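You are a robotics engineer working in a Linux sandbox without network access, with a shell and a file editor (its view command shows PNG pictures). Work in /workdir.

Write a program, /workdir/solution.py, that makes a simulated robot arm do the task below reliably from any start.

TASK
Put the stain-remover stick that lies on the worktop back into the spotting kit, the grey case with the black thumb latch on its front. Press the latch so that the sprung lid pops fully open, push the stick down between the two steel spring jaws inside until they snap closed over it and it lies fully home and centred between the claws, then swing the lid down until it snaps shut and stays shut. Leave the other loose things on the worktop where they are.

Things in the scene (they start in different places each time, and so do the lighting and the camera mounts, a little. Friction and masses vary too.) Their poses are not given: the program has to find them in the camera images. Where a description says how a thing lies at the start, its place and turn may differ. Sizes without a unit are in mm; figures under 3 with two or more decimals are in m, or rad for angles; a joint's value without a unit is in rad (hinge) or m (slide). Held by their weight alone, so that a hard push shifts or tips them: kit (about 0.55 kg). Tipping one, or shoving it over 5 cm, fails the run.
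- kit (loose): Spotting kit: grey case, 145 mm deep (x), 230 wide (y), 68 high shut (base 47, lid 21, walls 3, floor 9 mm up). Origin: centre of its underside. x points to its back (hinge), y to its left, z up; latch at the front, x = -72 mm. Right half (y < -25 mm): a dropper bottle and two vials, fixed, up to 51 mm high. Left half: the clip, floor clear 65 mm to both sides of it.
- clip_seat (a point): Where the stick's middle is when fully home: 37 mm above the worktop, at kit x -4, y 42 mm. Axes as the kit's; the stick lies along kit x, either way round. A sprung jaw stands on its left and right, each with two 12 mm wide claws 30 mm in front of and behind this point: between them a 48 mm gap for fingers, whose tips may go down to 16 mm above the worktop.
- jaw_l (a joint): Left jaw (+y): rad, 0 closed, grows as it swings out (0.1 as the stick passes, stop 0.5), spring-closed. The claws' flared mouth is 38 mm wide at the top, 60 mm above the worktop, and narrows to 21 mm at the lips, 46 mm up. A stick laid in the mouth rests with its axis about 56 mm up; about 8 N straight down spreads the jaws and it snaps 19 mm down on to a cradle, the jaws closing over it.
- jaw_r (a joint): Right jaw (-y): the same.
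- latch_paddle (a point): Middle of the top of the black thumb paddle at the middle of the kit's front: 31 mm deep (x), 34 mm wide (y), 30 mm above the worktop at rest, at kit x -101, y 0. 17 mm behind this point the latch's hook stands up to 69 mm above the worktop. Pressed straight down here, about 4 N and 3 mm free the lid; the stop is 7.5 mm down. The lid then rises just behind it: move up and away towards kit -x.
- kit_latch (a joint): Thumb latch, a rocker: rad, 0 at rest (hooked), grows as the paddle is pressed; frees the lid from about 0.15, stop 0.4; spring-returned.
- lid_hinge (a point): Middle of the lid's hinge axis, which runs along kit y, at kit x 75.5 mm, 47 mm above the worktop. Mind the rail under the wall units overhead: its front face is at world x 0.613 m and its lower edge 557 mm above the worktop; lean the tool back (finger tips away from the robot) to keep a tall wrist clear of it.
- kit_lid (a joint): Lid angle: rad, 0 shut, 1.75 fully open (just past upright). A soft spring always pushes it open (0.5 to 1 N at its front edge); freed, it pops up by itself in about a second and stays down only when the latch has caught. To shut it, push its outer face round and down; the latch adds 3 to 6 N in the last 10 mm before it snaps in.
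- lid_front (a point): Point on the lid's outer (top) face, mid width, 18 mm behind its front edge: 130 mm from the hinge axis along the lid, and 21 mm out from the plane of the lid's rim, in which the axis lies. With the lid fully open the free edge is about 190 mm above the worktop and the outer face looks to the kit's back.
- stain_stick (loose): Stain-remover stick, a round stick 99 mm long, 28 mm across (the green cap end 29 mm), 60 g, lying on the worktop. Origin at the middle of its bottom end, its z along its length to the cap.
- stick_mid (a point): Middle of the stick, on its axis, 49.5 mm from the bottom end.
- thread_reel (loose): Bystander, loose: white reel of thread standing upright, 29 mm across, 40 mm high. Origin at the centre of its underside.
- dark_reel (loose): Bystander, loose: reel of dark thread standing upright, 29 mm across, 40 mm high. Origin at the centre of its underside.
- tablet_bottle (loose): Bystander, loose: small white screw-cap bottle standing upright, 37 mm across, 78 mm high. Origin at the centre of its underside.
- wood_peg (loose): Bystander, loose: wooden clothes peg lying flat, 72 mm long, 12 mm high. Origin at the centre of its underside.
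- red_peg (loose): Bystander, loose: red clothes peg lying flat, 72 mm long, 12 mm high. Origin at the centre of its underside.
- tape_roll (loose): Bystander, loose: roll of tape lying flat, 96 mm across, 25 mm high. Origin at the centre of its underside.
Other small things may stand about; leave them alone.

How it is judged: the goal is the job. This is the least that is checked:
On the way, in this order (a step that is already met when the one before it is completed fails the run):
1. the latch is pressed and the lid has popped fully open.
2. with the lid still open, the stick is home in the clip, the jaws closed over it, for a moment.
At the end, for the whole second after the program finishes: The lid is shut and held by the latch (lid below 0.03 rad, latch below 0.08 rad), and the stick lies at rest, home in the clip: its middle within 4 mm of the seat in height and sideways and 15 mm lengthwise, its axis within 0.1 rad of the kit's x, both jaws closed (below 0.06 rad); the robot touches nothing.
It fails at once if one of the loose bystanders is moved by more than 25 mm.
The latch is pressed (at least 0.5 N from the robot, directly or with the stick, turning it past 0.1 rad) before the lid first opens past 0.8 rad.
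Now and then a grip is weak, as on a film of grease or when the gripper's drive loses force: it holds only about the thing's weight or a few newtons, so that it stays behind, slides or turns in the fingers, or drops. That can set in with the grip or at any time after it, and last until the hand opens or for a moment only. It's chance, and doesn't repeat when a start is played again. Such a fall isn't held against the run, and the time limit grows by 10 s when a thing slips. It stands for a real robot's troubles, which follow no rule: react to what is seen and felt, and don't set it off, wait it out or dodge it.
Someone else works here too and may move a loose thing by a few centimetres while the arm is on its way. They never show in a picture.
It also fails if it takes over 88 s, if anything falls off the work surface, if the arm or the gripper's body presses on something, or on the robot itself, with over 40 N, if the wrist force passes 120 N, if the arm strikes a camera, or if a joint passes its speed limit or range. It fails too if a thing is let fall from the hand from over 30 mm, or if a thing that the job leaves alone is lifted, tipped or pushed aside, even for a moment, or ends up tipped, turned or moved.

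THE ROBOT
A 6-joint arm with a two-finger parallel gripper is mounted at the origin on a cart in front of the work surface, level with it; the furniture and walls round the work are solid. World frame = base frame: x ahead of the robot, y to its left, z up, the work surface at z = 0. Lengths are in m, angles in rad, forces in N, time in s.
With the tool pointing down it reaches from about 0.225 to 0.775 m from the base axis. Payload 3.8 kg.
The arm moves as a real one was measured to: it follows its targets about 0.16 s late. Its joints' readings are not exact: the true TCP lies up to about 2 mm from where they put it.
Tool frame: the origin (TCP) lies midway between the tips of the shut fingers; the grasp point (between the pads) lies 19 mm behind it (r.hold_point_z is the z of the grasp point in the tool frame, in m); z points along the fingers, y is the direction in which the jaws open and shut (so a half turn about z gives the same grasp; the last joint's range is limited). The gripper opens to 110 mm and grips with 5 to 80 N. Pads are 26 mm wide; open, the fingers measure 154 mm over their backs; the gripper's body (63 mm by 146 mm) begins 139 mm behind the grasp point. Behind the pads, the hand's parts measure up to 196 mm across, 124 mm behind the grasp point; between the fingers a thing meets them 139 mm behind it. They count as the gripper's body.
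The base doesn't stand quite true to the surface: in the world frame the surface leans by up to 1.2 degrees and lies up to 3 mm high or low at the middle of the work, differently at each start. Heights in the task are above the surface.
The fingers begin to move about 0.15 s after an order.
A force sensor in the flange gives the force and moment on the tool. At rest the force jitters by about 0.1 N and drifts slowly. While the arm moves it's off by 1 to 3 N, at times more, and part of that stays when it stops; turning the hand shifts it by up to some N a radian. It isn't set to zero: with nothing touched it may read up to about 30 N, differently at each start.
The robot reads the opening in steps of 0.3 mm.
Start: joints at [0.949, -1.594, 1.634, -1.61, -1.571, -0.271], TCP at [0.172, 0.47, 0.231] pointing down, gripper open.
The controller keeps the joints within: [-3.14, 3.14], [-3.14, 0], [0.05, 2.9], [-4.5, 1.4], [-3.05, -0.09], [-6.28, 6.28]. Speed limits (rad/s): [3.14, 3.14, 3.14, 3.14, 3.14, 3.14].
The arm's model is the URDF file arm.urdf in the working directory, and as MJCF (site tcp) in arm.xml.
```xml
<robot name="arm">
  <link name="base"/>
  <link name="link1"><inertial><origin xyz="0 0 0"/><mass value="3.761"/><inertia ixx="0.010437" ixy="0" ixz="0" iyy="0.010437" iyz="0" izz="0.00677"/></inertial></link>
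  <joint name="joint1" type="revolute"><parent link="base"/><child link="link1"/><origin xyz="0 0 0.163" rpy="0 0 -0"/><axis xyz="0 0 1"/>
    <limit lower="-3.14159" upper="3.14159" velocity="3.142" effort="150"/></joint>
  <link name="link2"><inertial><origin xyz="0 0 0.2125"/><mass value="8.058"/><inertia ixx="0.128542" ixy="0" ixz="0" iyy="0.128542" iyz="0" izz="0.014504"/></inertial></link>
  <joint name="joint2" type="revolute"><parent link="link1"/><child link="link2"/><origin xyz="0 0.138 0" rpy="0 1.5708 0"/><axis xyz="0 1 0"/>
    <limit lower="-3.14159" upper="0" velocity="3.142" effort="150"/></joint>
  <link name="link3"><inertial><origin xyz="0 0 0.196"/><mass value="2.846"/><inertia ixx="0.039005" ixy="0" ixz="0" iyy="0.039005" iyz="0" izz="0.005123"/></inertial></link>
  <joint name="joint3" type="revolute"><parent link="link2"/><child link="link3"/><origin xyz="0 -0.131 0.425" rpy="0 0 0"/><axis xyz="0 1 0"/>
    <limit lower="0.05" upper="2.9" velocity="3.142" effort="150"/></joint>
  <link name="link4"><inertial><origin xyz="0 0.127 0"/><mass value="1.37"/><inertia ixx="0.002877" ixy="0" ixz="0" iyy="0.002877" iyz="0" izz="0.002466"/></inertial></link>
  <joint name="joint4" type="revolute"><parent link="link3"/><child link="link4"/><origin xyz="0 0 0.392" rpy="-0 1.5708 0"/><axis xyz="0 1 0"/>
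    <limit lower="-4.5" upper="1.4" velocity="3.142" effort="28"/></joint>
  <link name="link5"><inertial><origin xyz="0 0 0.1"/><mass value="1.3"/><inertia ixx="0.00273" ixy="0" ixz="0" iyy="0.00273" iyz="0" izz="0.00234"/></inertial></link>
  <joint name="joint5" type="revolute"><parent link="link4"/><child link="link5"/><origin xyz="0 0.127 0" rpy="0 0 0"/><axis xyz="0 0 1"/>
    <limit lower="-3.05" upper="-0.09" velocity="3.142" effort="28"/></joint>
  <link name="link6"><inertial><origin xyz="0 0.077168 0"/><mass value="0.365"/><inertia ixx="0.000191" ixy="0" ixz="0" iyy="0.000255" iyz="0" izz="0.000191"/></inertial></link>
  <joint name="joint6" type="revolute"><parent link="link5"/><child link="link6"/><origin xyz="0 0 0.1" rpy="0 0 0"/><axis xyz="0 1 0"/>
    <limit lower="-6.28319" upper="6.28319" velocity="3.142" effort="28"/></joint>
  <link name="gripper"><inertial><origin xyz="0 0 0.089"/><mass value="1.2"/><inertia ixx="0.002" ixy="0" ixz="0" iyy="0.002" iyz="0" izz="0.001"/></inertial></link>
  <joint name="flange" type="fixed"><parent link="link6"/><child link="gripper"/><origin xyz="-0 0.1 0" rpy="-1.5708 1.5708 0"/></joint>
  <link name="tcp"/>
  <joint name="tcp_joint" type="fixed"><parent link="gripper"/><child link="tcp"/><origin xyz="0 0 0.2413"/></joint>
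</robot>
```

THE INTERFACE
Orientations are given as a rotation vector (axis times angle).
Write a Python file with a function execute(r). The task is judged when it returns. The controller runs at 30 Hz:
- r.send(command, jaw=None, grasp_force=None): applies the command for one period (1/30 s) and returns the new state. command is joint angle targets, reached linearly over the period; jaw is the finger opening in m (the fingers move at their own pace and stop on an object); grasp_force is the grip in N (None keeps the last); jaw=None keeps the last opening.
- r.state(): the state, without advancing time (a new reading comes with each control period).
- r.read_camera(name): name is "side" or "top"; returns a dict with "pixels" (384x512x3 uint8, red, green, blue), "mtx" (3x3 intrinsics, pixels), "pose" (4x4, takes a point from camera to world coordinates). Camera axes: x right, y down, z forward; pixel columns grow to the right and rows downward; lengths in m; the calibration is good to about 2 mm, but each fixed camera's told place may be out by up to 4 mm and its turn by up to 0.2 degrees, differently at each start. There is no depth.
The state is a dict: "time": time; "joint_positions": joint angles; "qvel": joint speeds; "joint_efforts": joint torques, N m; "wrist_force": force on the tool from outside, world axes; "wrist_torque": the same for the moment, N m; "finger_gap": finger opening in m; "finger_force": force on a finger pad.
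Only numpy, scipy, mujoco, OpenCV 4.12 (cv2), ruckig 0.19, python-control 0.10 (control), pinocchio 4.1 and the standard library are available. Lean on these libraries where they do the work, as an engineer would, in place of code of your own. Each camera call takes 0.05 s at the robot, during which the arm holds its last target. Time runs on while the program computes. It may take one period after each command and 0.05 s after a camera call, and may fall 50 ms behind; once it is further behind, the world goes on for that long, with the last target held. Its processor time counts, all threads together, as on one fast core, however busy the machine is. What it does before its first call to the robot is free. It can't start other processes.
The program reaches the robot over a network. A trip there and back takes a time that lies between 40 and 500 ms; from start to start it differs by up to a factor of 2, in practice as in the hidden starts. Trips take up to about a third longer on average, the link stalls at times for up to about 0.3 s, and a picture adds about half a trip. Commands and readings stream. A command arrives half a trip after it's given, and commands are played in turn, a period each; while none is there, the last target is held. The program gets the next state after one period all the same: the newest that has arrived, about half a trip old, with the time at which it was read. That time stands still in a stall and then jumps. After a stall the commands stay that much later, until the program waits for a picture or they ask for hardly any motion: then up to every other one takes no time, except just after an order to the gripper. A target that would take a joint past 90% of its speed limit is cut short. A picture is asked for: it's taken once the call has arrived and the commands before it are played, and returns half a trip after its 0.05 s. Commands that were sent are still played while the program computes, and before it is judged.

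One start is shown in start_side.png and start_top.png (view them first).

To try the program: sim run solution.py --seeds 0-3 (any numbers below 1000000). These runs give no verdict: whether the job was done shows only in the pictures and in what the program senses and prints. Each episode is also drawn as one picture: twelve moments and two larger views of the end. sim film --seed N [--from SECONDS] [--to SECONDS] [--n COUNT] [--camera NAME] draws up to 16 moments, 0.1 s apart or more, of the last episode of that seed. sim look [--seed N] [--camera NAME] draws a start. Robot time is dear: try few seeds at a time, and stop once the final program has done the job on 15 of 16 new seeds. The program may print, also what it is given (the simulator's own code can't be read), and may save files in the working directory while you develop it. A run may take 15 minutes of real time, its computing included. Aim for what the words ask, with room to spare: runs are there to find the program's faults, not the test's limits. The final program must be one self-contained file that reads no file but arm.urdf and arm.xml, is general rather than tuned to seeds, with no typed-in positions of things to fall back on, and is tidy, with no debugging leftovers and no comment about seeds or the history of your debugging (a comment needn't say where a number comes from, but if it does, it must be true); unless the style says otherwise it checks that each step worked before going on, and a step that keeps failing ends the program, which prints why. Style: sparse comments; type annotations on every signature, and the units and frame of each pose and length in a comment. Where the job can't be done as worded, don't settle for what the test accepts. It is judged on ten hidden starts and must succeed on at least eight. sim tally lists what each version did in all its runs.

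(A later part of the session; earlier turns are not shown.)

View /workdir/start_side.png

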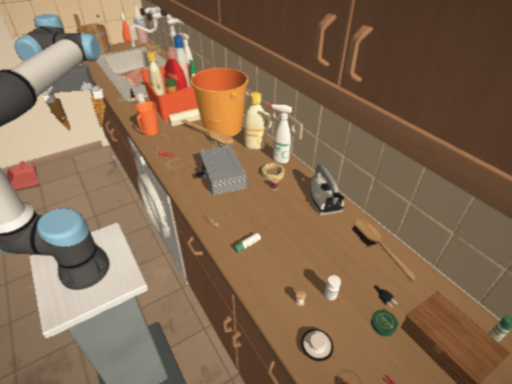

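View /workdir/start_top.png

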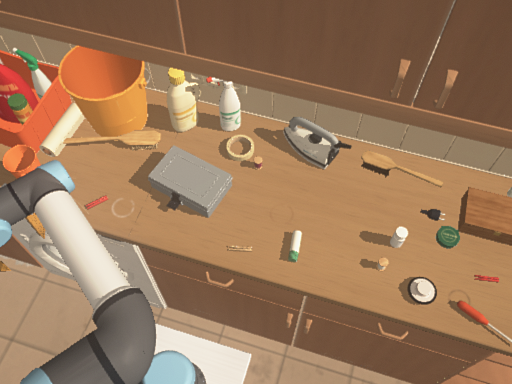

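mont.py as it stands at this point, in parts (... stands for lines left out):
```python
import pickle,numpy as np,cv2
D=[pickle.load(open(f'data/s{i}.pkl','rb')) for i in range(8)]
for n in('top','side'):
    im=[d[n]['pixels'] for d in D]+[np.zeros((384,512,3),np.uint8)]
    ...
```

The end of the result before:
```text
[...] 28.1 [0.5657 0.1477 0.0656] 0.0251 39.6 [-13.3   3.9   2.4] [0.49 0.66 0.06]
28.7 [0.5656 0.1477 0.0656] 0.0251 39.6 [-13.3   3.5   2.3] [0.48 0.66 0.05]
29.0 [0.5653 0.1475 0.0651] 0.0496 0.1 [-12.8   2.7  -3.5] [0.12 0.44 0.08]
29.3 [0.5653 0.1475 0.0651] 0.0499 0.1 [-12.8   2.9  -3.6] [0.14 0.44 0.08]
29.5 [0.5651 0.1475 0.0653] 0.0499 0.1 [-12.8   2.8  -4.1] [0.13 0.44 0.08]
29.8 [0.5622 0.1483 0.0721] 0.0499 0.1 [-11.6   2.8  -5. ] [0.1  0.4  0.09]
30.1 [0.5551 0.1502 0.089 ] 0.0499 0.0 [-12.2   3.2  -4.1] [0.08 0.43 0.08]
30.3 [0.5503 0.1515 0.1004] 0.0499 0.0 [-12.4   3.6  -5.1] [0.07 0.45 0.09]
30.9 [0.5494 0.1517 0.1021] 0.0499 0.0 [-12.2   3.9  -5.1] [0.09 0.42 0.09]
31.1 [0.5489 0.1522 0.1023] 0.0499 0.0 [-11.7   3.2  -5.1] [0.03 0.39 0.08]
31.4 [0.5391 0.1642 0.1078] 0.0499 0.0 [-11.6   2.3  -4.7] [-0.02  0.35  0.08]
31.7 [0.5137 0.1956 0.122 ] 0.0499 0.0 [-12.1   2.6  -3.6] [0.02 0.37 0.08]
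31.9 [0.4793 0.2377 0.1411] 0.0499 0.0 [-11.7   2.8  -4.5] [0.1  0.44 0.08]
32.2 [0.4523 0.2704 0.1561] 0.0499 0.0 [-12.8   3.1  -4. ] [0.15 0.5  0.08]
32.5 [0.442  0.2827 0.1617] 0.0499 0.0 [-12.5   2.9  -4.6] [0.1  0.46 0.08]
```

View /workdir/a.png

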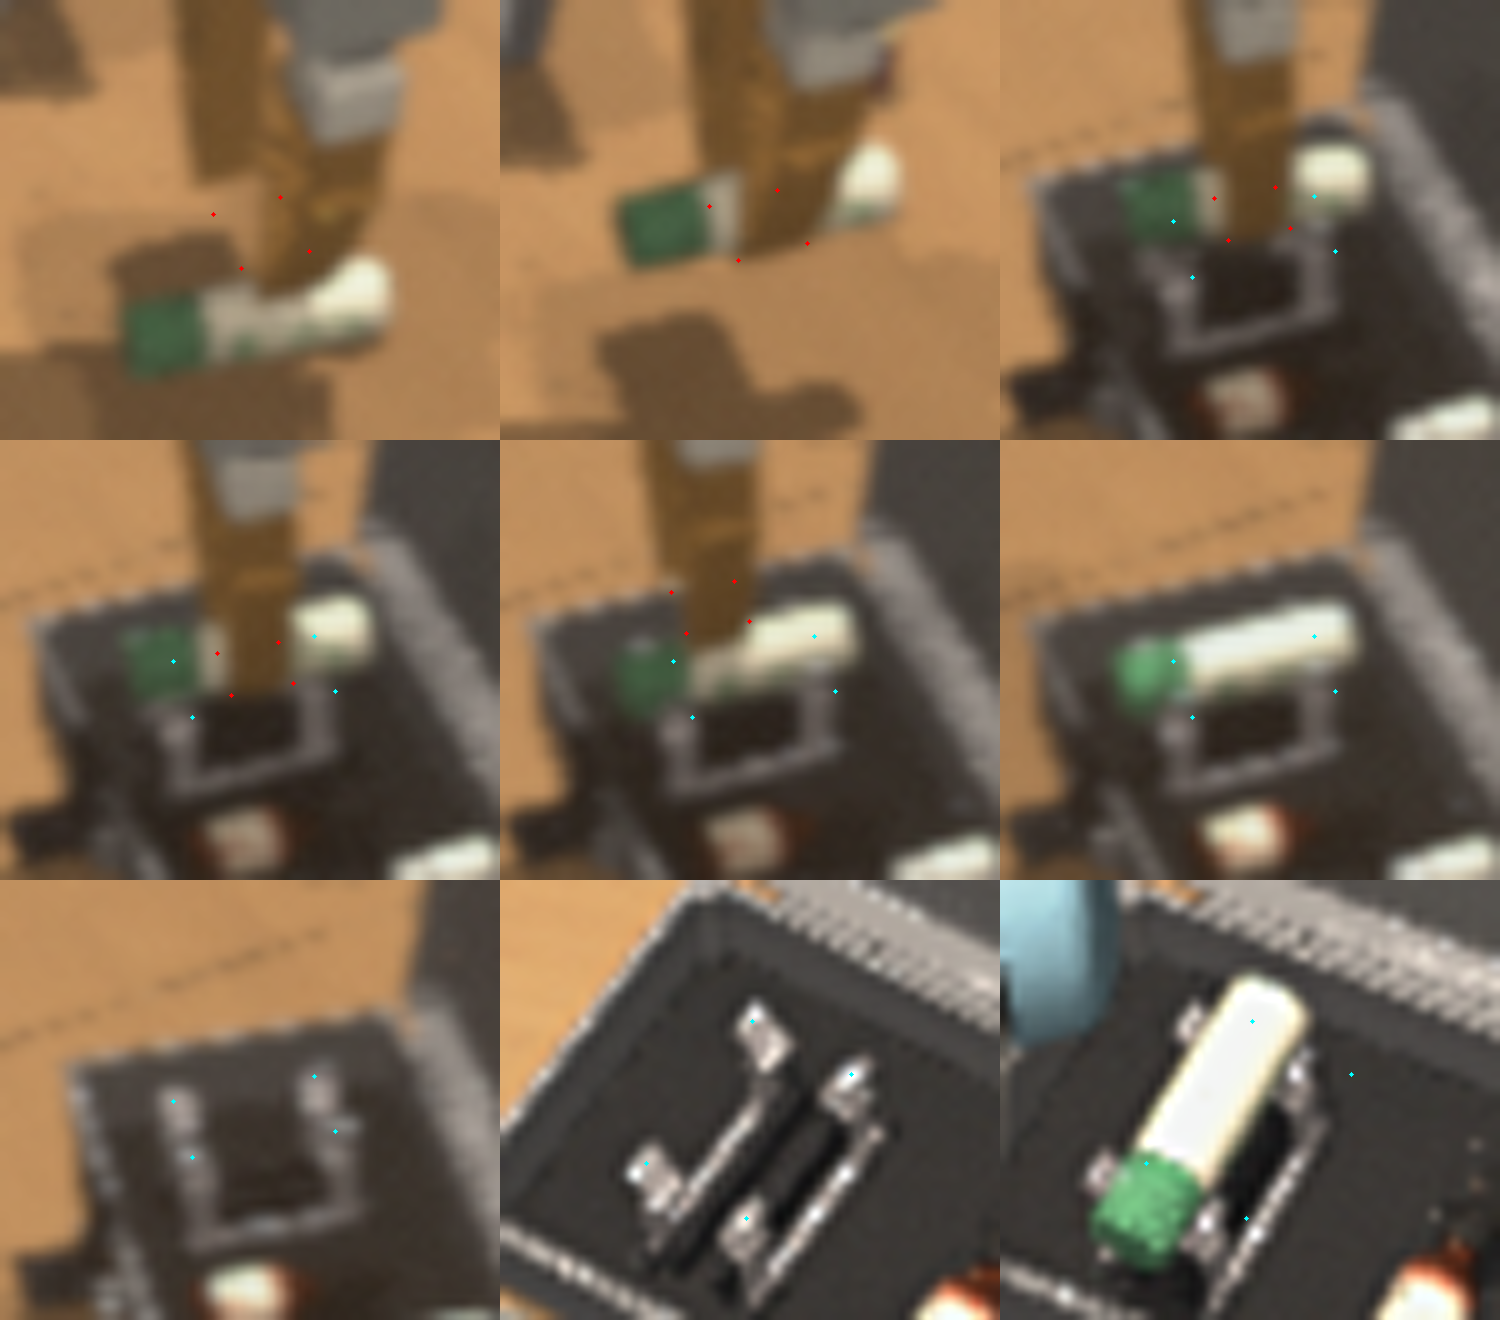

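```bash
cd /workdir; cat > solution.py <<'E'
"""Open the spotting kit, clip the stain-remover stick into it and shut the lid.

Units are m, rad, N and s throughout, and px in pictures. A pose is a 4x4 matrix taking a thing's
own frame to the world (robot base) frame; points are in the world frame unless a comment names
another. The kit and tool frames are those of the task. The stick frame has its origin at the
stick's middle, x towards the cap and y level.
"""
from dataclasses import dataclass
from itertools import product
from typing import Any, Sequence

import cv2
import mujoco
import numpy as np
from numpy.typing import ArrayLike
from scipy.ndimage import map_coordinates
from scipy.optimize import least_squares
from scipy.spatial.transform import Rotation

Array = np.ndarray
DT = 1 / 30  # s

# Kit frame, m; a box is its lowest and its highest corner.
BASE_BOX = ((-0.0725, -0.115, 0.0), (0.0725, 0.115, 0.047))
LID_BOX = ((-0.0725, -0.115, 0.047), (0.0725, 0.115, 0.068))
KIT_SOLIDS = (
    ((-0.075, -0.117, 0.0), (-0.069, 0.117, 0.047)),  # walls
    ((0.069, -0.117, 0.0), (0.075, 0.117, 0.047)),
    ((-0.075, -0.117, 0.0), (0.075, -0.112, 0.047)),
    ((-0.075, 0.112, 0.0), (0.075, 0.117, 0.047)),
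    ((-0.040, 0.022, 0.0), (-0.028, 0.062, 0.060)),  # claws
    ((0.020, 0.022, 0.0), (0.032, 0.062, 0.060)),
    ((-0.117, -0.020, 0.0), (-0.075, 0.020, 0.069)),  # latch
)
HINGE = np.array([0.0755, 0.0, 0.047])
SEAT = np.array([-0.004, 0.042, 0.037])
PADDLE = np.array([-0.103, 0.0, 0.030])  # a little in front of its middle, away from the hook
LID_TOP = LID_BOX[1][2]
LANE_X = -0.02  # sideways travel in front of this clears the open lid
TRAVEL_Z = 0.098  # finger tips at this height clear the base and the loose things
LID_OPEN = 1.75  # rad

# Stick frame, m.
STICK_HALF, STICK_RADIUS, CAP_START = 0.0495, 0.014, 0.022

# Tool frame, m. The profile gives a finger's thickness at distances behind its tip.
FINGER_HALF_WIDTH = 0.013
FINGER_PROFILE = ((0.0, 0.002), (0.015, 0.009), (0.03, 0.016), (0.045, 0.023), (0.06, 0.029),
                  (0.09, 0.04), (0.12, 0.043), (0.158, 0.043))
BODY_BOX = ((-0.032, -0.073, -0.241), (0.032, 0.073, -0.158))
GRIP_DEPTH = 0.0115  # from the tips back to the axis of the held stick
GRIP_FORCE = 45.0  # N

# Capsules round the links: body, both ends in its frame (m), radius (m).
LINKS = (
    ("link2", (0, 0, 0), (0, 0, 0.425), 0.07),
    ("link3", (0, 0, 0), (0, 0.13, 0), 0.07),
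    ("link3", (0, 0, 0), (0, 0, 0.392), 0.047),
    ("link4", (0, -0.035, 0), (0, 0.127, 0), 0.047),
    ("link5", (0, 0, -0.035), (0, 0, 0.1), 0.047),
    ("link6", (0, -0.035, 0), (0, 0.09, 0), 0.047),
)

# World frame, m.
RAIL_X, RAIL_Z = 0.613, 0.557
SEARCH_X, SEARCH_Y = (0.36, 0.80), (-0.55, 0.55)
DOWN = np.diag([-1.0, 1.0, -1.0])  # tool pointing down, jaws opening along y


class StepFailed(Exception):
    """A step could not be done."""


# ---------------------------------------------------------------- geometry

def pose(position: ArrayLike = (0, 0, 0), axes: str = "Z", angles: ArrayLike = 0.0) -> Array:
    """Pose from a position (m) and intrinsic Euler angles (rad), both in the parent frame."""
    result = np.eye(4)
    result[:3, :3] = Rotation.from_euler(axes, angles).as_matrix()
    result[:3, 3] = position
    return result


def place(frame: Array, points: ArrayLike) -> Array:
    return np.asarray(points) @ frame[:3, :3].T + frame[:3, 3]


def local(frame: Array, points: ArrayLike) -> Array:
    return (np.asarray(points) - frame[:3, 3]) @ frame[:3, :3]


def at_height(frame: Array, z: float) -> Array:
    """The same pose at world height z (m)."""
    result = frame.copy()
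    result[2, 3] = z
    return result


def yaw_of(frame: Array) -> float:
    return float(np.arctan2(frame[1, 0], frame[0, 0]))


def displacement(a: Array, b: Array, reach: float) -> float:
    """How far (m) the points `reach` m either way along x lie apart in two poses."""
    ends = [(-reach, 0, 0), (reach, 0, 0)]
    return float(np.linalg.norm(place(a, ends) - place(b, ends), axis=1).max())


def grid(*axes: ArrayLike) -> Array:
    return np.stack(np.meshgrid(*axes), -1).reshape(-1, len(axes))


def corners(box: ArrayLike) -> Array:
    return grid(*np.transpose(box))


def box_distance(box: ArrayLike, points: Array) -> float:
    """Least distance (m) of points from a box in the same frame; negative inside."""
    low, high = np.asarray(box)
    return float(np.maximum(low - points, points - high).max(axis=1).min())


def lid_frame(angle: float) -> Array:
    """Takes a point of the shut lid to its place at a lid angle (rad), in the kit frame."""
    return pose(HINGE, "Y", angle) @ pose(-HINGE)


def kit_parts(lid: float) -> list[Array]:
    """Corners of the base and of the lid (kit frame, m)."""
    return [corners(BASE_BOX), place(lid_frame(lid), corners(LID_BOX))]


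def stick_parts() -> list[Array]:
    """Rims of the white barrel and of the green cap (stick frame, m)."""
    turn = np.linspace(0, 2 * np.pi, 20, endpoint=False)
    return [np.array([(x, STICK_RADIUS * np.cos(a), STICK_RADIUS * np.sin(a))
                      for x, a in product(ends, turn)])
            for ends in ((-STICK_HALF, CAP_START), (CAP_START, STICK_HALF))]


def hand_parts(opening: float) -> list[Array]:
    """Points on each finger and on the gripper's body (tool frame, m) at an opening (m)."""
    finger = np.array([(x, opening / 2 + y, -back) for back, thickness in FINGER_PROFILE
                       for x in (-FINGER_HALF_WIDTH, 0, FINGER_HALF_WIDTH)
                       for y in (0, thickness / 2, thickness)])
    return [finger, finger * (1, -1, 1), grid(*np.linspace(*BODY_BOX, 7).T)]


def tool_pose(frame: Array, tip: ArrayLike, lean: float = 0.0, spin: float = 0.0) -> Array:
    """Tool pose with the TCP at `tip` (m, in `frame`), pointing down that frame's z, spun about
    itself (rad), and with its tips leant towards the frame's x (rad)."""
    result = frame @ pose(tip, "YZ", (-lean, spin))
    result[:3, :3] = result[:3, :3] @ DOWN
    return result


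def rail_clearance(tool: Array) -> float:
    """Distance (m) from a ball round the wrist to the rail and the units above it."""
    x, _, z = place(tool, (0, 0, -0.3413))
    return float(np.hypot(max(RAIL_X - x, 0), max(RAIL_Z - z, 0))) - 0.075


# ---------------------------------------------------------------- vision

def ramp(value: Array, zero: float, one: float) -> Array:
    return np.clip((value - zero) / (one - zero), 0, 1)


class View:
    """One picture, with colour maps and a mask of what the robot does not hide."""

    def __init__(self, picture: dict[str, Array], shift: Array, robot: list[Array]) -> None:
        # shift: correction to the camera's place; robot: convex point sets (both world frame, m).
        self.intrinsics = picture["mtx"]
        self.camera = pose(shift) @ picture["pose"]
        red, green, blue = cv2.split(picture["pixels"].astype(np.float32))
        brightness = (red + green + blue) / 3
        self.warmth = red - blue
        self.wood = ramp(self.warmth / (brightness + 1), 0.25, 0.6)
        self.green = ramp((green - np.maximum(red, blue)) / (green + 20), 0.03, 0.16)
        self.white = (1 - self.wood) * (1 - self.green) * ramp(brightness, 80, 135)
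        self.visible = np.ones_like(red)
        for part in robot:
            hull = cv2.convexHull(self.project(part).round().astype(np.int32))
            cv2.fillConvexPoly(self.visible, hull, 0.0)
        self.visible = cv2.erode(self.visible, np.ones((3, 3), np.uint8))

    def project(self, points: Array) -> Array:
        rays = local(self.camera, points) @ self.intrinsics.T
        return rays[..., :2] / rays[..., 2:]

    def evidence(self, score: Array, hidden: float) -> Array:
        """A smoothed score map that takes the value `hidden` behind the robot."""
        return cv2.GaussianBlur(hidden + self.visible * (score - hidden), (0, 0), 1.5)


def sample(image: Array, pixels: Array) -> Array:
    return map_coordinates(image, [pixels[..., 1], pixels[..., 0]], order=1, mode="nearest")


@dataclass
class Outline:
    points: Array  # on the kit's silhouette (kit frame, m)
    normals: Array  # outwards, in the picture
    edges: Array  # where the picture turns from kit to worktop (px)
    searched: int  # how many points were in sight, with or without an edge

    def errors(self, view: View, kit: Array) -> Array:
        return ((view.project(place(kit, self.points)) - self.edges) * self.normals).sum(axis=1)


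def trace_outline(view: View, kit: Array, lid: float, reach: float) -> Outline:
    """Look for the kit's edge within `reach` px of its expected silhouette."""
    parts = kit_parts(lid)
    drawn = [view.project(place(kit, part)).astype(np.float32) for part in parts]
    points, normals = [], []
    for part, pixels, other in zip(parts, drawn, map(cv2.convexHull, drawn[::-1])):
        hull = cv2.convexHull(pixels, returnPoints=False).ravel()
        for a, b in zip(np.roll(hull, 1), hull):
            side = pixels[b] - pixels[a]
            length = np.linalg.norm(side)
            for share in np.arange(1.5, length - 1, 1.5) / length:
                if cv2.pointPolygonTest(other, (pixels[a] + share * side).tolist(), True) < -0.01:
                    points.append(part[a] + share * (part[b] - part[a]))
                    normals.append((side[1] / length, -side[0] / length))
    points, normals = np.array(points), np.array(normals)
    pixels = view.project(place(kit, points))
    across = pixels[:, None] + np.linspace(-reach, reach, 25)[:, None] * normals[:, None]
    warmth, wood = sample(view.warmth, across), sample(view.wood, across)
    in_sight = sample(view.visible, across).min(axis=1) > 0.5
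    inner, outer = warmth[:, :3].mean(axis=1), warmth[:, -3:].mean(axis=1)
    found = in_sight & (wood[:, 0] < 0.4) & (wood[:, -1] > 0.6) & (outer - inner > 15)
    rise = (warmth - inner[:, None]) / np.maximum(outer - inner, 1)[:, None]
    offsets = reach * (1 - 2 * ramp(rise, 0.25, 0.75).mean(axis=1))
    edges = pixels + offsets[:, None] * normals
    return Outline(points[found], normals[found], edges[found], int(in_sight.sum()))


def kit_support(views: Sequence[View], kit: Array, lid: float) -> float:
    """Share of the kit's visible silhouette that lies on an edge in the pictures."""
    outlines = [trace_outline(view, kit, lid, 3) for view in views]
    hits = sum((np.abs(o.errors(view, kit)) < 1.2).sum() for o, view in zip(outlines, views))
    return hits / max(sum(o.searched for o in outlines), 60)


def fit_kit(views: Sequence[View], kit: Array, lid: float, free_height: bool = False) -> Array:
    """Refine the kit's pose on its silhouette."""
    def moved(step: Array) -> Array:
        return kit @ pose((step[1], step[2], step[3] if free_height else 0), "Z", step[0])

    def errors(step: Array, outlines: list[Outline]) -> Array:
        trial = moved(step)
        return np.concatenate([o.errors(v, trial) for o, v in zip(outlines, views)] + [step])

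    for reach in (6, 4, 2.5):
        traced = [trace_outline(view, kit, lid, reach) for view in views]
        kit = moved(least_squares(errors, np.zeros(3 + free_height), loss="soft_l1", f_scale=0.4,
                                  x_scale=0.01, max_nfev=15, args=(traced,)).x)
    return kit


def search_kit(views: Sequence[View], lid: float, places: Array, yaws: Array) -> Array:
    """The pose, of those given (world frame; m, rad), that covers the least bare worktop."""
    maps = [view.evidence(1 - 3 * view.wood, 0.5) for view in views]
    for (view, score), core in product(zip(views, maps), grid((-0.03, 0.03), (-0.03, 0.03), 0.03)):
        scores = sample(score, view.project(places + core))
        places = places[scores >= min(0.0, scores.max())]
    face = grid(np.linspace(-0.068, 0.068, 4), np.linspace(-0.11, 0.11, 5), 0)
    shell = np.vstack([face + (0, 0, 0.005), face + (0, 0, 0.043),
                       place(lid_frame(lid), face + (0, 0, 0.064))])
    totals = []
    for yaw in yaws:
        points = places[:, None] + place(pose(angles=yaw), shell)
        totals.append(sum(sample(m, v.project(points)).sum(axis=1) for v, m in zip(views, maps)))
    turn, spot = np.unravel_index(np.argmax(totals), np.shape(totals))
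    return pose(places[spot], "Z", yaws[turn])


def search_stick(views: Sequence[View], heights: ArrayLike, pitches: ArrayLike) -> Array | None:
    """Rough pose of a green cap, at one of the world heights (m), with a white barrel on it."""
    caps = grid(np.arange(*SEARCH_X, 0.004), np.arange(*SEARCH_Y, 0.004), heights)
    greens = sum(sample(cv2.GaussianBlur(view.evidence(view.green, 0.3), (0, 0), 2),
                        view.project(caps)) for view in views)
    best = np.argsort(-greens)[:min(120, int((greens > 0.63).sum()))]
    if not len(best):
        return None
    turns = grid(np.arange(-np.pi, np.pi, 0.08), pitches)
    axes = Rotation.from_euler("ZY", turns).apply((1, 0, 0))
    barrels = caps[best, None, None] - axes[:, None] * np.linspace(0.022, 0.078, 5)[:, None]
    whites = sum(sample(view.evidence(view.white, 0.5), view.project(barrels)).mean(axis=2)
                 for view in views)
    cap, turn = np.unravel_index(np.argmax(whites + greens[best, None]), whites.shape)
    return pose(caps[best[cap]] - axes[turn] * (CAP_START + STICK_HALF) / 2, "ZY", turns[turn])


def fit_stick(views: Sequence[View], stick: Array, freedom: ArrayLike) -> tuple[Array, float]:
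    """Refine the stick's pose by drawing it over the colour maps. `freedom` is how far it is
    likely to be out along its own x, y, z (m) and in yaw and pitch (rad). Also returns the share
    of the stick's visible area that has the stick's colours."""
    parts = stick_parts()
    patches = []
    for view in views:
        ends = view.project(place(stick, [(-STICK_HALF, 0, 0), (STICK_HALF, 0, 0)]))
        near = np.zeros_like(view.visible)
        cv2.line(near, *ends.round().astype(int).tolist(), 1.0, 20)
        rows, columns = np.nonzero(near * view.visible)
        turn = np.arctan2(*(ends[1] - ends[0])[::-1]) + np.arange(12) * np.pi / 6
        normals = np.array([np.cos(turn), np.sin(turn)])
        green = view.green[rows, columns]
        patches.append((normals, np.column_stack([columns, rows]) @ normals,
                        np.array([view.white[rows, columns] + green, green])))
    seen = np.hstack([colours for _, _, colours in patches])

    def moved(step: Array) -> Array:
        change = step * freedom
        return stick @ pose(change[:3], "ZY", change[3:])

    def draw(trial: Array) -> Array:
        layers = []
        for view, (normals, extents, _) in zip(views, patches):
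            bounds = [(view.project(place(trial, part)) @ normals).max(axis=0) for part in parts]
            barrel, cap = [(extents - bound).max(axis=1) for bound in bounds]
            whole = (extents - np.maximum(*bounds)).max(axis=1)
            if local(stick, view.camera[:3, 3])[0] < CAP_START:
                cap = np.maximum(cap, -barrel)
            layers.append(0.5 - 0.5 * np.tanh(np.array([whole, cap]) / 0.8))
        return np.hstack(layers)

    def errors(step: Array) -> Array:
        return np.concatenate([(draw(moved(step)) - seen).ravel(), step])

    fitted = moved(least_squares(errors, np.zeros(5), ftol=1e-4, max_nfev=20).x)
    drawn = draw(fitted)
    return fitted, float((drawn * seen).sum() / max((drawn * drawn).sum(), 30))


# ---------------------------------------------------------------- arm

class Arm:
    """Cartesian motion, touch and grip on top of the joint interface."""

    def __init__(self, robot: Any) -> None:
        self.model = mujoco.MjModel.from_xml_path("arm.xml")
        self.data = mujoco.MjData(self.model)
        self.robot = robot
        self.state = robot.state()
        self.joints = np.array(self.state["joint_positions"])  # last target, rad

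    def forward(self, joints: Array) -> Array:
        self.data.qpos[:] = joints
        mujoco.mj_kinematics(self.model, self.data)
        tool = np.eye(4)
        tool[:3, :3] = self.data.site("tcp").xmat.reshape(3, 3)
        tool[:3, 3] = self.data.site("tcp").xpos
        return tool

    def inverse(self, tool: Array, joints: Array) -> Array:
        jacobian = np.zeros((6, 6))
        low, high = self.model.jnt_range.T
        for _ in range(50):
            now = self.forward(joints)
            turn = Rotation.from_matrix(tool[:3, :3] @ now[:3, :3].T).as_rotvec()
            error = np.concatenate([tool[:3, 3] - now[:3, 3], turn])
            if np.abs(error).max() < 1e-5 and np.all((low + 0.03 < joints) & (joints < high - 0.03)):
                return joints
            mujoco.mj_comPos(self.model, self.data)
            mujoco.mj_jacSite(self.model, self.data, jacobian[:3], jacobian[3:],
                              self.model.site("tcp").id)
            step = np.linalg.solve(jacobian, error)
            joints = joints + step / max(1.0, np.abs(step).max() / 0.3)
        raise StepFailed(f"the arm cannot reach {tool[:3, 3].round(3)}")

    def target(self) -> Array:
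        return self.forward(self.joints)

    def measured(self) -> Array:
        return self.forward(self.state["joint_positions"])

    def shape(self) -> list[Array]:
        """Convex point sets (world frame, m) that enclose the arm and the hand."""
        tool = self.measured()
        parts = [place(tool, part) for part in hand_parts(self.state["finger_gap"])]
        ball = grid(*[(-1, -0.3, 0.3, 1)] * 3)
        ball /= np.linalg.norm(ball, axis=1, keepdims=True)
        for name, start, end, radius in LINKS:
            body = self.data.body(name)
            capsule = np.vstack([radius * ball + start, radius * ball + end])
            parts.append(capsule @ body.xmat.reshape(3, 3).T + body.xpos)
        return parts

    def send(self, joints: Array) -> None:
        self.joints = joints
        self.state = self.robot.send(joints)

    def hold(self, seconds: float) -> Array:
        """Stand still; returns the wrist force at the end (world axes, N)."""
        forces = []
        for _ in range(max(1, round(seconds / DT))):
            self.send(self.joints)
            forces.append(self.state["wrist_force"])
        return np.mean(forces[-3:], axis=0)

    def settle(self) -> None:
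        for _ in range(30):
            if np.abs(self.state["joint_positions"] - self.joints).max() < 0.001:
                break
            self.send(self.joints)

    def fingers(self, opening: float, wait: bool = True) -> None:
        """Order an opening (m) and, if asked, wait until the fingers have stopped."""
        self.state = self.robot.send(self.joints, jaw=opening, grasp_force=GRIP_FORCE)
        done = self.state["time"] + 0.6
        while wait and self.state["time"] < done + 0.5:
            self.send(self.joints)
            arrived = abs(self.state["finger_gap"] - opening) < 0.001
            gripping = opening == 0 and self.state["finger_force"] > 0.8 * GRIP_FORCE
            if arrived or (gripping and self.state["time"] > done):
                break

    def play(self, path: Sequence[Array]) -> None:
        """Follow tool poses one period apart, slower if a joint would pass 2 rad/s."""
        joints = [self.joints]
        for tool in path:
            joints.append(self.inverse(tool, joints[-1]))
        stretch = max(1.0, np.abs(np.diff(joints, axis=0)).max() / (2.0 * DT))
        steps = np.linspace(0, len(path), int(np.ceil(len(path) * stretch)) + 1)[1:]
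        rest = self.state["wrist_force"]
        for command in np.column_stack([np.interp(steps, np.arange(len(joints)), angles)
                                        for angles in np.transpose(joints)]):
            self.send(command)
            if np.linalg.norm(self.state["wrist_force"] - rest) > 35:
                self.send(np.array(self.state["joint_positions"]))
                raise StepFailed("the hand ran into something")

    def move(self, *waypoints: Array, acceleration: float = 1.1) -> None:
        """Minimum-jerk legs through tool poses, overlapped to round the corners (m/s^2)."""
        knots = np.array([[*tool[:3, 3], *Rotation.from_matrix(tool[:3, :3] @ DOWN).as_rotvec()]
                          for tool in (self.target(), *waypoints)])
        legs = np.diff(knots, axis=0)
        lengths = np.maximum(np.linalg.norm(legs[:, :3], axis=1),
                             0.22 * np.linalg.norm(legs[:, 3:], axis=1))
        spans = np.maximum(np.sqrt(5.77 * lengths / acceleration), 0.1)
        starts = np.append(0, np.cumsum(spans[:-1] - 0.35 * np.minimum(spans[:-1], spans[1:])))
        times = np.arange(DT, starts[-1] + spans[-1] + DT, DT)
        shares = minimum_jerk((times[:, None] - starts) / spans)
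        points = knots[0] + shares @ legs
        path = np.tile(np.eye(4), (len(points), 1, 1))
        path[:, :3, 3] = points[:, :3]
        path[:, :3, :3] = Rotation.from_rotvec(points[:, 3:]).as_matrix() @ DOWN
        self.play(path)

    def tare(self) -> float:
        """Upward force reading (N) once the arm has come to rest."""
        self.settle()
        return float(self.hold(0.1)[2])

    def press(self, floor: float, limit: float, speed: float = 0.009) -> float | None:
        """Go straight down (m/s) to world height `floor` (m). If the upward force reading passes
        `limit` (N) first, stop there and return the TCP's world height (m)."""
        tool = self.target()
        for z in np.append(np.arange(tool[2, 3], floor, -speed * DT), [floor] * 8):
            self.send(self.inverse(at_height(tool, z), self.joints))
            if self.state["wrist_force"][2] > limit:
                height = float(self.measured()[2, 3])
                self.send(self.inverse(at_height(tool, height), self.joints))
                return height
        return None


def minimum_jerk(phase: Array) -> Array:
    phase = np.clip(phase, 0, 1)
    return phase ** 3 * (10 - 15 * phase + 6 * phase ** 2)


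# ---------------------------------------------------------------- task

def plan_grasp(kit: Array, stick: Array) -> tuple[Array, float]:
    """Tool pose and opening (m) for the stick: upright and wide unless the kit is in the way."""
    if stick[:3, 0] @ kit[:3, 0] < 0:
        stick = stick @ pose(angles=np.pi)
    options = []
    for opening, roll in product((0.054, 0.046, 0.038), (0, -0.15, 0.15, -0.3, 0.3)):
        tool = tool_pose(stick @ pose(axes="X", angles=roll), (0, 0, -GRIP_DEPTH))
        hand = local(kit, place(tool, np.vstack(hand_parts(opening))))
        room = min(box_distance(LID_BOX, local(lid_frame(LID_OPEN), hand)) - 0.005,
                   *(box_distance(box, hand) for box in KIT_SOLIDS))
        options.append((min(room, 0.006) + 0.2 * opening - 0.01 * abs(roll), tool, opening))
    return max(options, key=lambda option: option[0])[1:]


def lid_push(kit: Array, angle: float, lean: float) -> Array:
    """Tool pose that holds the lid at an angle (rad) without sliding on it. The lid's edge first
    rests against the flat side of the fingers; once that side lies flush, the tips take over."""
    overlap = 0.022  # m, from the lid's edge to the tips
    edge = np.array([LID_BOX[0][0], 0, LID_TOP])  # kit frame, m
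    slope = min(angle, np.pi / 2 - lean)
    tip_corner = place(lid_frame(angle), edge) + overlap * np.array([np.cos(slope), 0, -np.sin(slope)])
    tip = tip_corner + FINGER_HALF_WIDTH * np.array([np.cos(lean), 0, np.sin(lean)])
    return tool_pose(kit, tip, lean)


def plan_lid_swing(kit: Array) -> tuple[list[Array], list[Array]]:
    """Waypoints over the open lid and the path that swings it nearly shut, with the least lean
    that keeps the wrist 25 mm from the rail."""
    angles = np.interp(minimum_jerk(np.linspace(0, 1, 90)), (0, 1), (LID_OPEN + 0.13, 0.12))
    for lean in np.arange(0.35, 1.0, 0.05):
        swing = [lid_push(kit, a, np.interp(a, (0.1, 1.2), (0.2, lean))) for a in angles]
        behind = local(kit, swing[0][:3, 3])[0]
        over = 0.21 + FINGER_HALF_WIDTH * np.sin(lean)  # kit frame, m
        approach = [tool_pose(kit, (x, 0, over), lean) for x in (0.02, behind)] + swing[:1]
        if min(map(rail_clearance, approach + swing)) > 0.025:
            return approach, swing
    raise StepFailed("there is no room under the rail to get behind the lid")


class Job:
    ATTEMPTS = 4

    def __init__(self, robot: Any) -> None:
        self.arm = Arm(robot)
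        self.shifts = {"top": np.zeros(3), "side": np.zeros(3)}  # of the cameras; world frame, m
        self.kit = np.eye(4)

    def run(self) -> None:
        stick = self.find_stick(self.locate_kit())
        self.open_lid()
        self.stow(stick)
        self.shut_lid()

    def note(self, text: str) -> None:
        print(f"{self.arm.state['time']:5.1f} s: {text}")

    def height(self, z: float) -> float:
        """World height (m) of a level z (m) above the worktop at the kit."""
        return float(self.kit[2, 3] + z)

    def look(self) -> list[View]:
        self.arm.settle()
        pictures = {name: self.arm.robot.read_camera(name) for name in self.shifts}
        robot = self.arm.shape()
        return [View(pictures[name], shift, robot) for name, shift in self.shifts.items()]

    def travel(self, goal: Array) -> None:
        """Go up, round the front of the open lid, and down to a tool pose."""
        ends = [at_height(tool, self.height(TRAVEL_Z)) for tool in (self.arm.target(), goal)]
        lane = []
        if displacement(*ends, 0) > 0.05:
            for tool in ends:
                behind = local(self.kit, tool[:3, 3])[0] - LANE_X
                if behind > 0.02:
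                    lane.append(pose(-behind * self.kit[:3, 0]) @ tool)
        self.arm.move(ends[0], *lane, ends[1], goal)

    def stand_aside(self, y: float) -> list[View]:
        """Look with the arm out of the cameras' way to everything right of world y (m)."""
        self.travel(tool_pose(pose(), (0.38, max(y + 0.13, 0.0), self.height(TRAVEL_Z))))
        return self.look()

    def locate_kit(self) -> list[View]:
        """Find the shut kit, feel the height of its lid and make the cameras agree on its place.
        Returns the first pictures with that correction."""
        views = self.look()
        places = grid(np.arange(*SEARCH_X, 0.01), np.arange(*SEARCH_Y, 0.01), 0)
        rough = search_kit(views, 0, places, np.arange(-1.5, 1.5, 0.08))
        first = self.kit = fit_kit(views, rough, 0, free_height=True)
        self.align_cameras(views, first, first[2, 3] / 2)
        if kit_support(views, self.kit, 0) < 0.55:
            raise StepFailed("the shut kit is not to be seen")
        self.arm.fingers(0.0, wait=False)
        self.arm.move(self.latch_pose((-0.04, SEAT[1], LID_TOP + 0.06)),
                      self.latch_pose((*SEAT[:2], LID_TOP + 0.014)))
        top = self.arm.press(self.height(LID_TOP - 0.016), self.arm.tare() + 4)
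        if top is None:
            raise StepFailed("the lid was not felt where it was seen")
        self.arm.move(self.latch_pose((*SEAT[:2], TRAVEL_Z)), self.latch_pose((-0.125, 0, TRAVEL_Z)))
        self.align_cameras(views, first, top - LID_TOP)
        return views

    def align_cameras(self, views: list[View], kit: Array, z: float) -> None:
        """Place the shut kit, known to stand at world height z (m), midway between where the two
        cameras see it, and shift both cameras to see it there."""
        fits = [fit_kit([view], at_height(kit, z), 0) for view in views]
        self.kit = pose(np.mean(fits, axis=0)[:3, 3], "Z", yaw_of(np.mean(fits, axis=0)))
        for shift, view, fit in zip(self.shifts.values(), views, fits):
            change = self.kit[:3, 3] - fit[:3, 3]
            shift += change
            view.camera[:3, 3] += change

    def sight_kit(self, views: list[View], lid: float) -> tuple[float, Array]:
        """Support for the kit with its lid at this angle (rad), and its pose."""
        steps = np.arange(-0.07, 0.071, 0.01)
        rough = search_kit(views, lid, self.kit[:3, 3] + grid(steps, steps, 0),
                           yaw_of(self.kit) + np.arange(-0.48, 0.49, 0.08))
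        guesses = [self.kit] if displacement(rough, self.kit, 0.1) < 0.001 else [self.kit, rough]
        fits = [fit_kit(views, guess, lid) for guess in guesses]
        return max(((kit_support(views, fit, lid), fit) for fit in fits), key=lambda pair: pair[0])

    def track_kit(self, views: list[View], lid: float) -> bool:
        """Whether the kit is seen with its lid at this angle (rad); follows it if it has moved."""
        support, kit = self.sight_kit(views, lid)
        if support < max(0.4, kit_support(views, kit, LID_OPEN - lid)):
            return False
        moved = displacement(kit, self.kit, 0.1)
        if moved > 0.003:
            self.note(f"the kit has moved by {moved * 1000:.0f} mm")
            self.kit = kit
        return True

    def find_stick(self, views: list[View]) -> Array | None:
        """The stick's pose, whether it lies on the worktop or in the kit."""
        heights = self.height(STICK_RADIUS) + np.arange(0, 0.07, 0.011)
        rough = search_stick(views, heights, (-0.5, -0.25, 0, 0.25, 0.5))
        if rough is None:
            return None
        stick, match = fit_stick(views, rough, (0.01, 0.01, 0.01, 0.2, 0.2))
        if abs(stick[2, 0]) < 0.15:
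            level = pose(stick[:3, 3], "Z", yaw_of(stick))
            stick, match = fit_stick(views, level, (0.01, 0.01, 0.01, 0.2, 0))
        return stick if match > 0.6 else None

    def latch_pose(self, tip: ArrayLike) -> Array:
        """Tool pose (tip in the kit frame, m) that keeps the shut fingers clear of hook and lid."""
        return tool_pose(self.kit, tip, lean=0.6, spin=np.pi / 2)

    def open_lid(self) -> None:
        self.track_kit(self.look(), 0)
        # Each try: offset along kit x (m), depth (m) and greatest force (N).
        for offset, depth, force in ((0, 0.008, 5.5), (0, 0.012, 7.5), (0.005, 0.012, 8.0),
                                     (-0.005, 0.013, 7.5)):
            spot = PADDLE + (offset, 0, 0)
            self.arm.move(self.latch_pose((spot[0] - 0.022, 0, TRAVEL_Z)),
                          self.latch_pose(spot + (0, 0, 0.006)))
            self.arm.press(self.height(spot[2] - depth), self.arm.tare() + force)
            self.arm.hold(0.2)
            self.arm.move(self.latch_pose(spot + (-0.003, 0, 0.015)),
                          self.latch_pose((spot[0] - 0.035, 0, TRAVEL_Z)))
            self.arm.hold(0.2)
            views = self.look()
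            if self.track_kit(views, LID_OPEN):
                self.note("the lid is open")
                return
            self.note("the lid did not open")
            self.track_kit(views, 0)
        raise StepFailed("the lid does not open when the latch is pressed")

    def holding(self) -> bool:
        return 0.018 < self.arm.state["finger_gap"] < 0.033

    def hover_over(self, stick: Array) -> Array | None:
        """Bring the open hand over the stick, following it if it moves; returns the grasp pose."""
        for _ in range(self.ATTEMPTS):
            grasp, opening = plan_grasp(self.kit, stick)
            self.arm.fingers(opening, wait=False)
            rise = self.height(TRAVEL_Z) - grasp[2, 3]
            self.travel(grasp @ pose((0, 0, rise / grasp[2, 2])))
            views = self.look()
            freedom = (0.01, 0.01, 0, 0.2, 0)
            seen, match = fit_stick(views, stick, freedom)
            if match > 0.6 and displacement(seen, stick, STICK_HALF) < 0.006:
                return grasp
            rough = search_stick(views, stick[2, 3], 0)
            if rough is None:
                break
            stick, match = fit_stick(views, rough, freedom)
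            if match < 0.6:
                break
            self.note("the stick has moved")
        return None

    def pick(self, grasp: Array) -> bool:
        """Feel for what the stick lies on, and grip the stick just above that."""
        raised = grasp[2, 3] > self.height(0.025)
        self.arm.move(at_height(grasp, grasp[2, 3] + 0.008 + 0.025 * abs(grasp[2, 1])),
                      acceleration=0.6)
        floor = self.arm.press(grasp[2, 3] - (0.001 if raised else 0.011), self.arm.tare() + 3.5)
        if floor is not None:
            self.arm.move(at_height(grasp, floor + STICK_RADIUS - GRIP_DEPTH))
        opening = self.arm.state["finger_gap"]
        for _ in range(2):
            self.arm.fingers(0.0)
            if self.holding() and self.arm.state["finger_force"] > 0.5 * GRIP_FORCE:
                return True
            self.note("no firm grip on the stick")
            self.arm.fingers(opening)
        return False

    def offset_in_hand(self, views: list[View]) -> float | None:
        """How far (m) the stick's middle lies along tool x; None if it is too askew to clip in."""
        held = self.arm.measured() @ pose((0, 0, -GRIP_DEPTH), "X", np.pi)
        stick, match = max((fit_stick(views, held @ pose(angles=turn), (0.02, 0, 0.01, 0, 0.4))
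                            for turn in (0, np.pi)), key=lambda pair: pair[1])
        offset = float(local(held, stick[:3, 3])[0])
        return offset if match > 0.5 and abs(offset) < 0.013 and abs(stick[2, 0]) < 0.3 else None

    def put_down(self, grasp: Array) -> None:
        """Lay the stick back where it was taken from."""
        self.travel(at_height(grasp, grasp[2, 3] + 0.04))
        self.arm.press(grasp[2, 3] + 0.003, self.arm.tare() + 12, speed=0.025)
        self.arm.fingers(0.046)

    def clip_in(self, grasp: Array) -> None:
        """Carry the gripped stick to the clip, push it home and let go."""
        self.travel(tool_pose(self.kit, (*SEAT[:2], TRAVEL_Z - 0.01)))
        views = self.look()
        if not self.holding():
            self.note("the stick slipped from the fingers")
            return
        self.track_kit(views, LID_OPEN)
        offset = self.offset_in_hand(views)
        if offset is None:
            self.note("the stick is askew in the fingers")
            self.put_down(grasp)
            return
        # Share the offset between the stick in its seat and the fingers between the claws.
        x = SEAT[0] + np.clip(offset / 2, -0.004, 0.004)
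        self.arm.move(*(tool_pose(self.kit, (x, SEAT[1], z)) for z in (TRAVEL_Z - 0.01, 0.066)))
        rest = self.arm.tare()
        home = self.height(SEAT[2] - GRIP_DEPTH)
        if self.holding() and self.arm.press(home + 0.005, rest + 25, speed=0.02) is None:
            self.arm.press(home - 0.005, rest + 14, speed=0.007)
        self.arm.fingers(0.044)

    def is_home(self, stick: Array) -> bool:
        error = np.abs(local(self.kit, stick[:3, 3]) - SEAT)
        return bool(np.all(error < (0.015, 0.008, 0.008))
                    and abs(stick[:3, 0] @ self.kit[:3, 0]) > np.cos(0.12))

    def stow(self, stick: Array | None) -> None:
        for _ in range(self.ATTEMPTS):
            grasp = None if stick is None else self.hover_over(stick)
            if grasp is not None and self.pick(grasp):
                self.clip_in(grasp)
            for y in (self.kit[1, 3] + 0.1, 0.38):
                views = self.stand_aside(y)
                lid_open = self.track_kit(views, LID_OPEN)
                stick = self.find_stick(views)
                if lid_open and stick is not None and all(
                        sample(view.visible, view.project(stick[None, :3, 3])) for view in views):
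                    break
            if not lid_open:
                raise StepFailed("the kit is no longer seen open")
            if stick is None:
                raise StepFailed("the stick is not to be seen")
            if self.is_home(stick):
                self.note("the stick is home")
                return
            self.note("the stick is not home")
        raise StepFailed("the stick does not go home in the clip")

    def shut_lid(self) -> None:
        self.arm.fingers(0.0, wait=False)
        for force in (12.0, 18.0, 24.0):
            approach, swing = plan_lid_swing(self.kit)
            self.arm.move(*approach)
            self.arm.play(swing)
            shut = lid_push(self.kit, 0, 0.2)[2, 3]
            self.arm.press(shut - 0.006, self.arm.tare() + force)
            self.arm.hold(0.2)
            self.arm.move(tool_pose(self.kit, (-0.05, 0, TRAVEL_Z), 0.2),
                          tool_pose(self.kit, (-0.14, 0, TRAVEL_Z), 0.2))
            if self.track_kit(self.stand_aside(self.kit[1, 3] + 0.1), 0):
                self.note("the lid is shut")
                return
            self.note("the lid did not stay shut")
            self.track_kit(self.look(), LID_OPEN)
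        raise StepFailed("the latch does not catch the lid")


def execute(r: Any) -> None:
    job = Job(r)
    try:
        job.run()
    except StepFailed as failure:
        job.note(f"stopped: {failure}")
E
cat > wrap.txt <<'E'

# ---- dev recorder
import pickle as _pk
_exec=execute
np.set_printoptions(precision=1,suppress=True,linewidth=200)
class _Rec:
    def __init__(s,r): s.r=r;s.log=[];s.pics=[];s.s=None
    def state(s): s.s=s.r.state();return s.s
    def send(s,q,**k): s.s=s.r.send(q,**k);s.log.append((q,s.s));return s.s
    def read_camera(s,n): c=s.r.read_camera(n);s.pics.append((n,c,s.s));return c
_J=[];_M=[]
def _wrap(o,n,f):
    g=getattr(o,n)
    def h(s,*a,**k):
        v=g(s,*a,**k);f(s,a,v);return v
    setattr(o,n,h)
_t=lambda:'   [%.1f]'%_J[0].arm.state['time']
_wrap(Job,'__init__',lambda s,a,v:_J.insert(0,s))
_wrap(Job,'align_cameras',lambda s,a,v:print(_t(),'kit',s.kit[:3,3]*1e3,'%.2f'%yaw_of(s.kit),s.shifts['top']*1e3))
_wrap(Job,'sight_kit',lambda s,a,v:print(_t(),'sight',a[1],'%.2f/%.2f'%(v[0],kit_support(a[0],v[1],LID_OPEN-a[1])),local(s.kit,v[1][:3,3])[:2]*1e3,'%.3f'%(yaw_of(v[1])-yaw_of(s.kit))))
_wrap(Job,'offset_in_hand',lambda s,a,v:print(_t(),'inhand',v))
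_wrap(Arm,'press',lambda s,a,v:(_M.append(len(s.robot.log)),print(_t(),'press floor %.1f'%((a[0]-_J[0].kit[2,3])*1e3),v and round((v-_J[0].kit[2,3])*1e3,1))))
_fs=fit_stick
def fit_stick(*a):
    v=_fs(*a);k=_J[0].kit;print(_t(),'stick',local(k,v[0][:3,3])*1e3,'yaw %.2f pitch %.2f match %.2f'%(yaw_of(np.linalg.inv(k)@v[0]),v[0][2,0],v[1]));return v
def execute(r):
    R=_Rec(r)
    try:_exec(R)
    finally:
        tag='%05d'%int(abs(R.pics[0][1]['pose'][0,3])*1e5%1e5);print('TAG',tag)
        _pk.dump((R.pics,R.log,_M,_J[0].kit,_J[0].shifts),open('data/run_%s.pkl'%tag,'wb'))
E
cat > off.py <<'E'
from solution import *
import pickle,time
np.set_printoptions(precision=1,suppress=True,linewidth=200)
class F:
    def __init__(s,d): s.d=d
    def state(s): return s.d['s']
    def read_camera(s,n): return s.d[n]
for i in range(20):
    j=Job(F(pickle.load(open(f'data/s{i}.pkl','rb'))));t=time.process_time();v=j.look()
    k=search_kit(v,0,grid(np.arange(*SEARCH_X, 0.01), np.arange(*SEARCH_Y, 0.01), 0),np.arange(-1.5,1.5,.08));k=fit_kit(v,k,0,True);j.align_cameras(v,k,k[2,3]/2);t1=time.process_time()
    s=j.find_stick(v);t2=time.process_time();g,o=plan_grasp(j.kit,s);ap,sw=plan_lid_swing(j.kit)
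    q=j.arm.joints
    for T in [j.latch_pose(PADDLE)]+ap+sw+[tool_pose(pose(),(.38,max(j.kit[1,3]+.23,0),.1))]: q=j.arm.inverse(T,q)
    j.arm.state=dict(j.arm.state,joint_positions=q);j.arm.joints=q;w=j.look()
    vis=[sample(x.visible,x.project(place(j.kit,SEAT+grid((-.05,0,.05),(-.02,.02),(0,.03))))).mean() for x in w]
    print(i,j.kit[:3,3]*1e3,'%.2f sup %.2f %.2f'%(yaw_of(j.kit),kit_support(v,j.kit,0),kit_support(v,j.kit,1.75)),s[:2,3]*1e3,local(j.kit,s[:3,3])*1e3,'yaw %.2f p %.2f m %.2f'%(yaw_of(s),s[2,0],fit_stick(v,s,np.zeros(5))[1]),o,'roll %.2f lean %.2f'%(g[2,1],np.arccos(-ap[0][2,2])),np.array(vis),'t %.2f %.2f'%(t1-t,t2-t1))
P,L,M,p=pickle.load(open('data/e2_1.pkl','rb'))
for i,d in enumerate(P):
    j=Job(F(d));j.kit=pose([*p[:2],.004],'Z',p[3])
    if i==0: j.align_cameras(j.look(),j.kit,.004);sh=j.shifts
    j.shifts=sh;v=j.look();r=[j.sight_kit(v,l) for l in(0,1.75)];s=j.find_stick(v)
    print(i,[('%.2f'%a,local(j.kit,b[:3,3])*1e3) for a,b in r],s is not None and local(r[1][1],s[:3,3])*1e3,j.offset_in_hand(v))
E
OMP_NUM_THREADS=1 python off.py
```

```text
0 [519.  169.6   5.2] -0.31 sup 0.93 0.26 [509.5 -86.2] [  69.4 -246.4   17.2] yaw -2.41 p 0.00 m 0.97 0.054 roll 0.00 lean 0.50 [1. 1.] t 0.07 0.09
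1 [ 546.7 -207.7   -5.6] 0.28 sup 0.96 0.26 [529.4 321.7] [131.7 513.1  16.9] yaw 2.93 p 0.00 m 0.95 0.054 roll 0.00 lean 0.60 [1. 1.] t 0.08 0.10
2 [625.9 146.1   3.9] -0.27 sup 0.95 0.27 [ 493.4 -141.5] [ -52.5 -312.3   11. ] yaw 2.63 p 0.00 m 0.97 0.054 roll 0.00 lean 0.80 [1. 1.] t 0.07 0.09
3 [ 581.2 -271.3   -2.8] 0.05 sup 0.95 0.30 [516.4 123.5] [-44.2 397.6  16.8] yaw 2.78 p 0.00 m 0.95 0.054 roll 0.00 lean 0.65 [1. 1.] t 0.08 0.11
4 [557.9 106.1   1.2] -0.27 sup 0.95 0.27 [ 610.5 -185.3] [ 128.5 -266.7   15. ] yaw 2.93 p 0.00 m 0.93 0.054 roll 0.00 lean 0.60 [1. 1.] t 0.07 0.09
5 [ 595.2 -204.3   -0. ] -0.15 sup 0.95 0.31 [477.2 297.9] [-190.4  479.6   26.9] yaw 2.76 p 0.23 m 0.91 0.054 roll -0.01 lean 0.70 [1. 1.] t 0.08 0.08
6 [489.4 230.5   4.4] -0.09 sup 0.94 0.26 [537.8 -57.3] [  72.9 -282.5   12.8] yaw 3.01 p 0.00 m 0.95 0.054 roll 0.00 lean 0.45 [1. 1.] t 0.08 0.09
7 [ 571.4 -105.8   -0.5] -0.18 sup 0.94 0.26 [438.4 156.3] [-178.   233.8   18.5] yaw -2.98 p 0.00 m 0.97 0.054 roll 0.00 lean 0.65 [1. 1.] t 0.08 0.11
8 [542.2 270.1  -3.9] 0.18 sup 0.96 0.26 [ 508.6 -145.7] [-107.6 -403.1   19.6] yaw -3.06 p 0.00 m 0.92 0.054 roll 0.00 lean 0.55 [1. 1.] t 0.08 0.10
9 [ 526.9 -130.8    3.2] 0.18 sup 0.92 0.31 [453.3  27.1] [-44.7 168.3  13.7] yaw -2.98 p 0.00 m 0.97 0.054 roll -0.15 lean 0.55 [1. 1.] t 0.08 0.10
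10 [633.4 116.1   3.6] -0.23 sup 0.95 0.26 [ 477.5 -205.8] [ -78.2 -349.    11.4] yaw -2.42 p 0.00 m 0.80 0.054 roll 0.00 lean 0.80 [1. 1.] t 0.07 0.10
11 [517.3 270.6  -0.3] -0.30 sup 0.91 0.26 [ 469.9 -220.5] [  98.4 -483.4   15.8] yaw 2.61 p 0.00 m 0.96 0.054 roll 0.00 lean 0.50 [1. 1.] t 0.07 0.08
12 [ 495.3 -293.7    3.1] -0.20 sup 0.95 0.29 [558.6 123.5] [-22.5 421.4  10. ] yaw 2.67 p 0.00 m 0.99 0.054 roll 0.00 lean 0.45 [1. 1.] t 0.07 0.09
13 [ 587.3 -147.5    0.4] -0.16 sup 0.95 0.25 [516.6 288.3] [-138.2  419.3   21.8] yaw 2.36 p -0.17 m 0.99 0.054 roll -0.01 lean 0.70 [1. 1.] t 0.08 0.07
14 [ 632.3 -129.5   -5.3] 0.24 sup 0.95 0.26 [478.1 215.3] [-68.6 371.4  13.9] yaw -2.90 p 0.00 m 0.96 0.054 roll 0.00 lean 0.75 [1. 1.] t 0.08 0.09
15 [584.2 166.6  -2.6] -0.29 sup 0.94 0.27 [ 482.9 -115.8] [ -14.9 -299.7   13. ] yaw 2.85 p 0.00 m 0.94 0.054 roll 0.00 lean 0.70 [1. 1.] t 0.07 0.09
16 [ 526.2 -338.     3. ] -0.10 sup 0.94 0.28 [622.2 234. ] [ 40.8 578.6  11.6] yaw -2.33 p 0.00 m 0.96 0.054 roll 0.00 lean 0.55 [1. 1.] t 0.08 0.08
17 [554.5 183.8  -0.8] -0.09 sup 0.95 0.26 [ 490.  -264.7] [ -22.4 -452.6    7.5] yaw -2.98 p 0.00 m 0.90 0.054 roll 0.00 lean 0.60 [1. 1.] t 0.08 0.10
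18 [ 541.4 -137.8    0.4] -0.27 sup 0.94 0.25 [452.  221.1] [-180.9  322.6   19.4] yaw -2.66 p 0.00 m 0.92 0.054 roll 0.00 lean 0.60 [1. 1.] t 0.07 0.09
19 [ 620.3 -172.8   -4.6] -0.28 sup 0.95 0.27 [540.8 201.2] [-181.2  336.8   19.6] yaw -2.89 p 0.00 m 0.92 0.054 roll 0.00 lean 0.75 [1. 1.] t 0.07 0.10
0 [('0.95', array([ 0., -0.,  0.])), ('0.30', array([3.4, 2.5, 0. ]))] [ 127.5 -268.4   16.1] None
1 [('0.96', array([-0.6, -1.5,  0. ])), ('0.32', array([5.5, 1.2, 0. ]))] [ 129.3 -266.7   16.1] None
2 [('0.46', array([-0.3, -1.9,  0. ])), ('0.65', array([ 0. , -0.5,  0. ]))] [ 128.4 -268.    16. ] None
3 [('0.48', array([-2.2, -3.2,  0. ])), ('0.62', array([-0.2, -0.7,  0. ]))] [ 113.7 -306.    60.7] None
4 [('0.50', array([-0.8, -4.7,  0. ])), ('0.63', array([-0.1, -0.5,  0. ]))] [ 144.8 -234.    69.2] -0.0007909116454549438
5 [('0.67', array([-2.6, 12.7,  0. ])), ('0.73', array([-3.6, 13.4,  0. ]))] [ 4.1 44.8 68.5] 0.002104576902075797
6 [('0.68', array([-2.6, 12.8,  0. ])), ('0.73', array([-3.6, 13.4,  0. ]))] [-2.4 20.7 79. ] 0.0025840126471385304
7 [('0.65', array([-3.6, 12.7,  0. ])), ('0.73', array([-3.9, 13.6,  0. ]))] [-1.3 43.5 58.3] None
8 [('0.54', array([-4. , 13.4,  0. ])), ('0.63', array([-4. , 13.8,  0. ]))] [-2.9 41.5 60.4] None
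```

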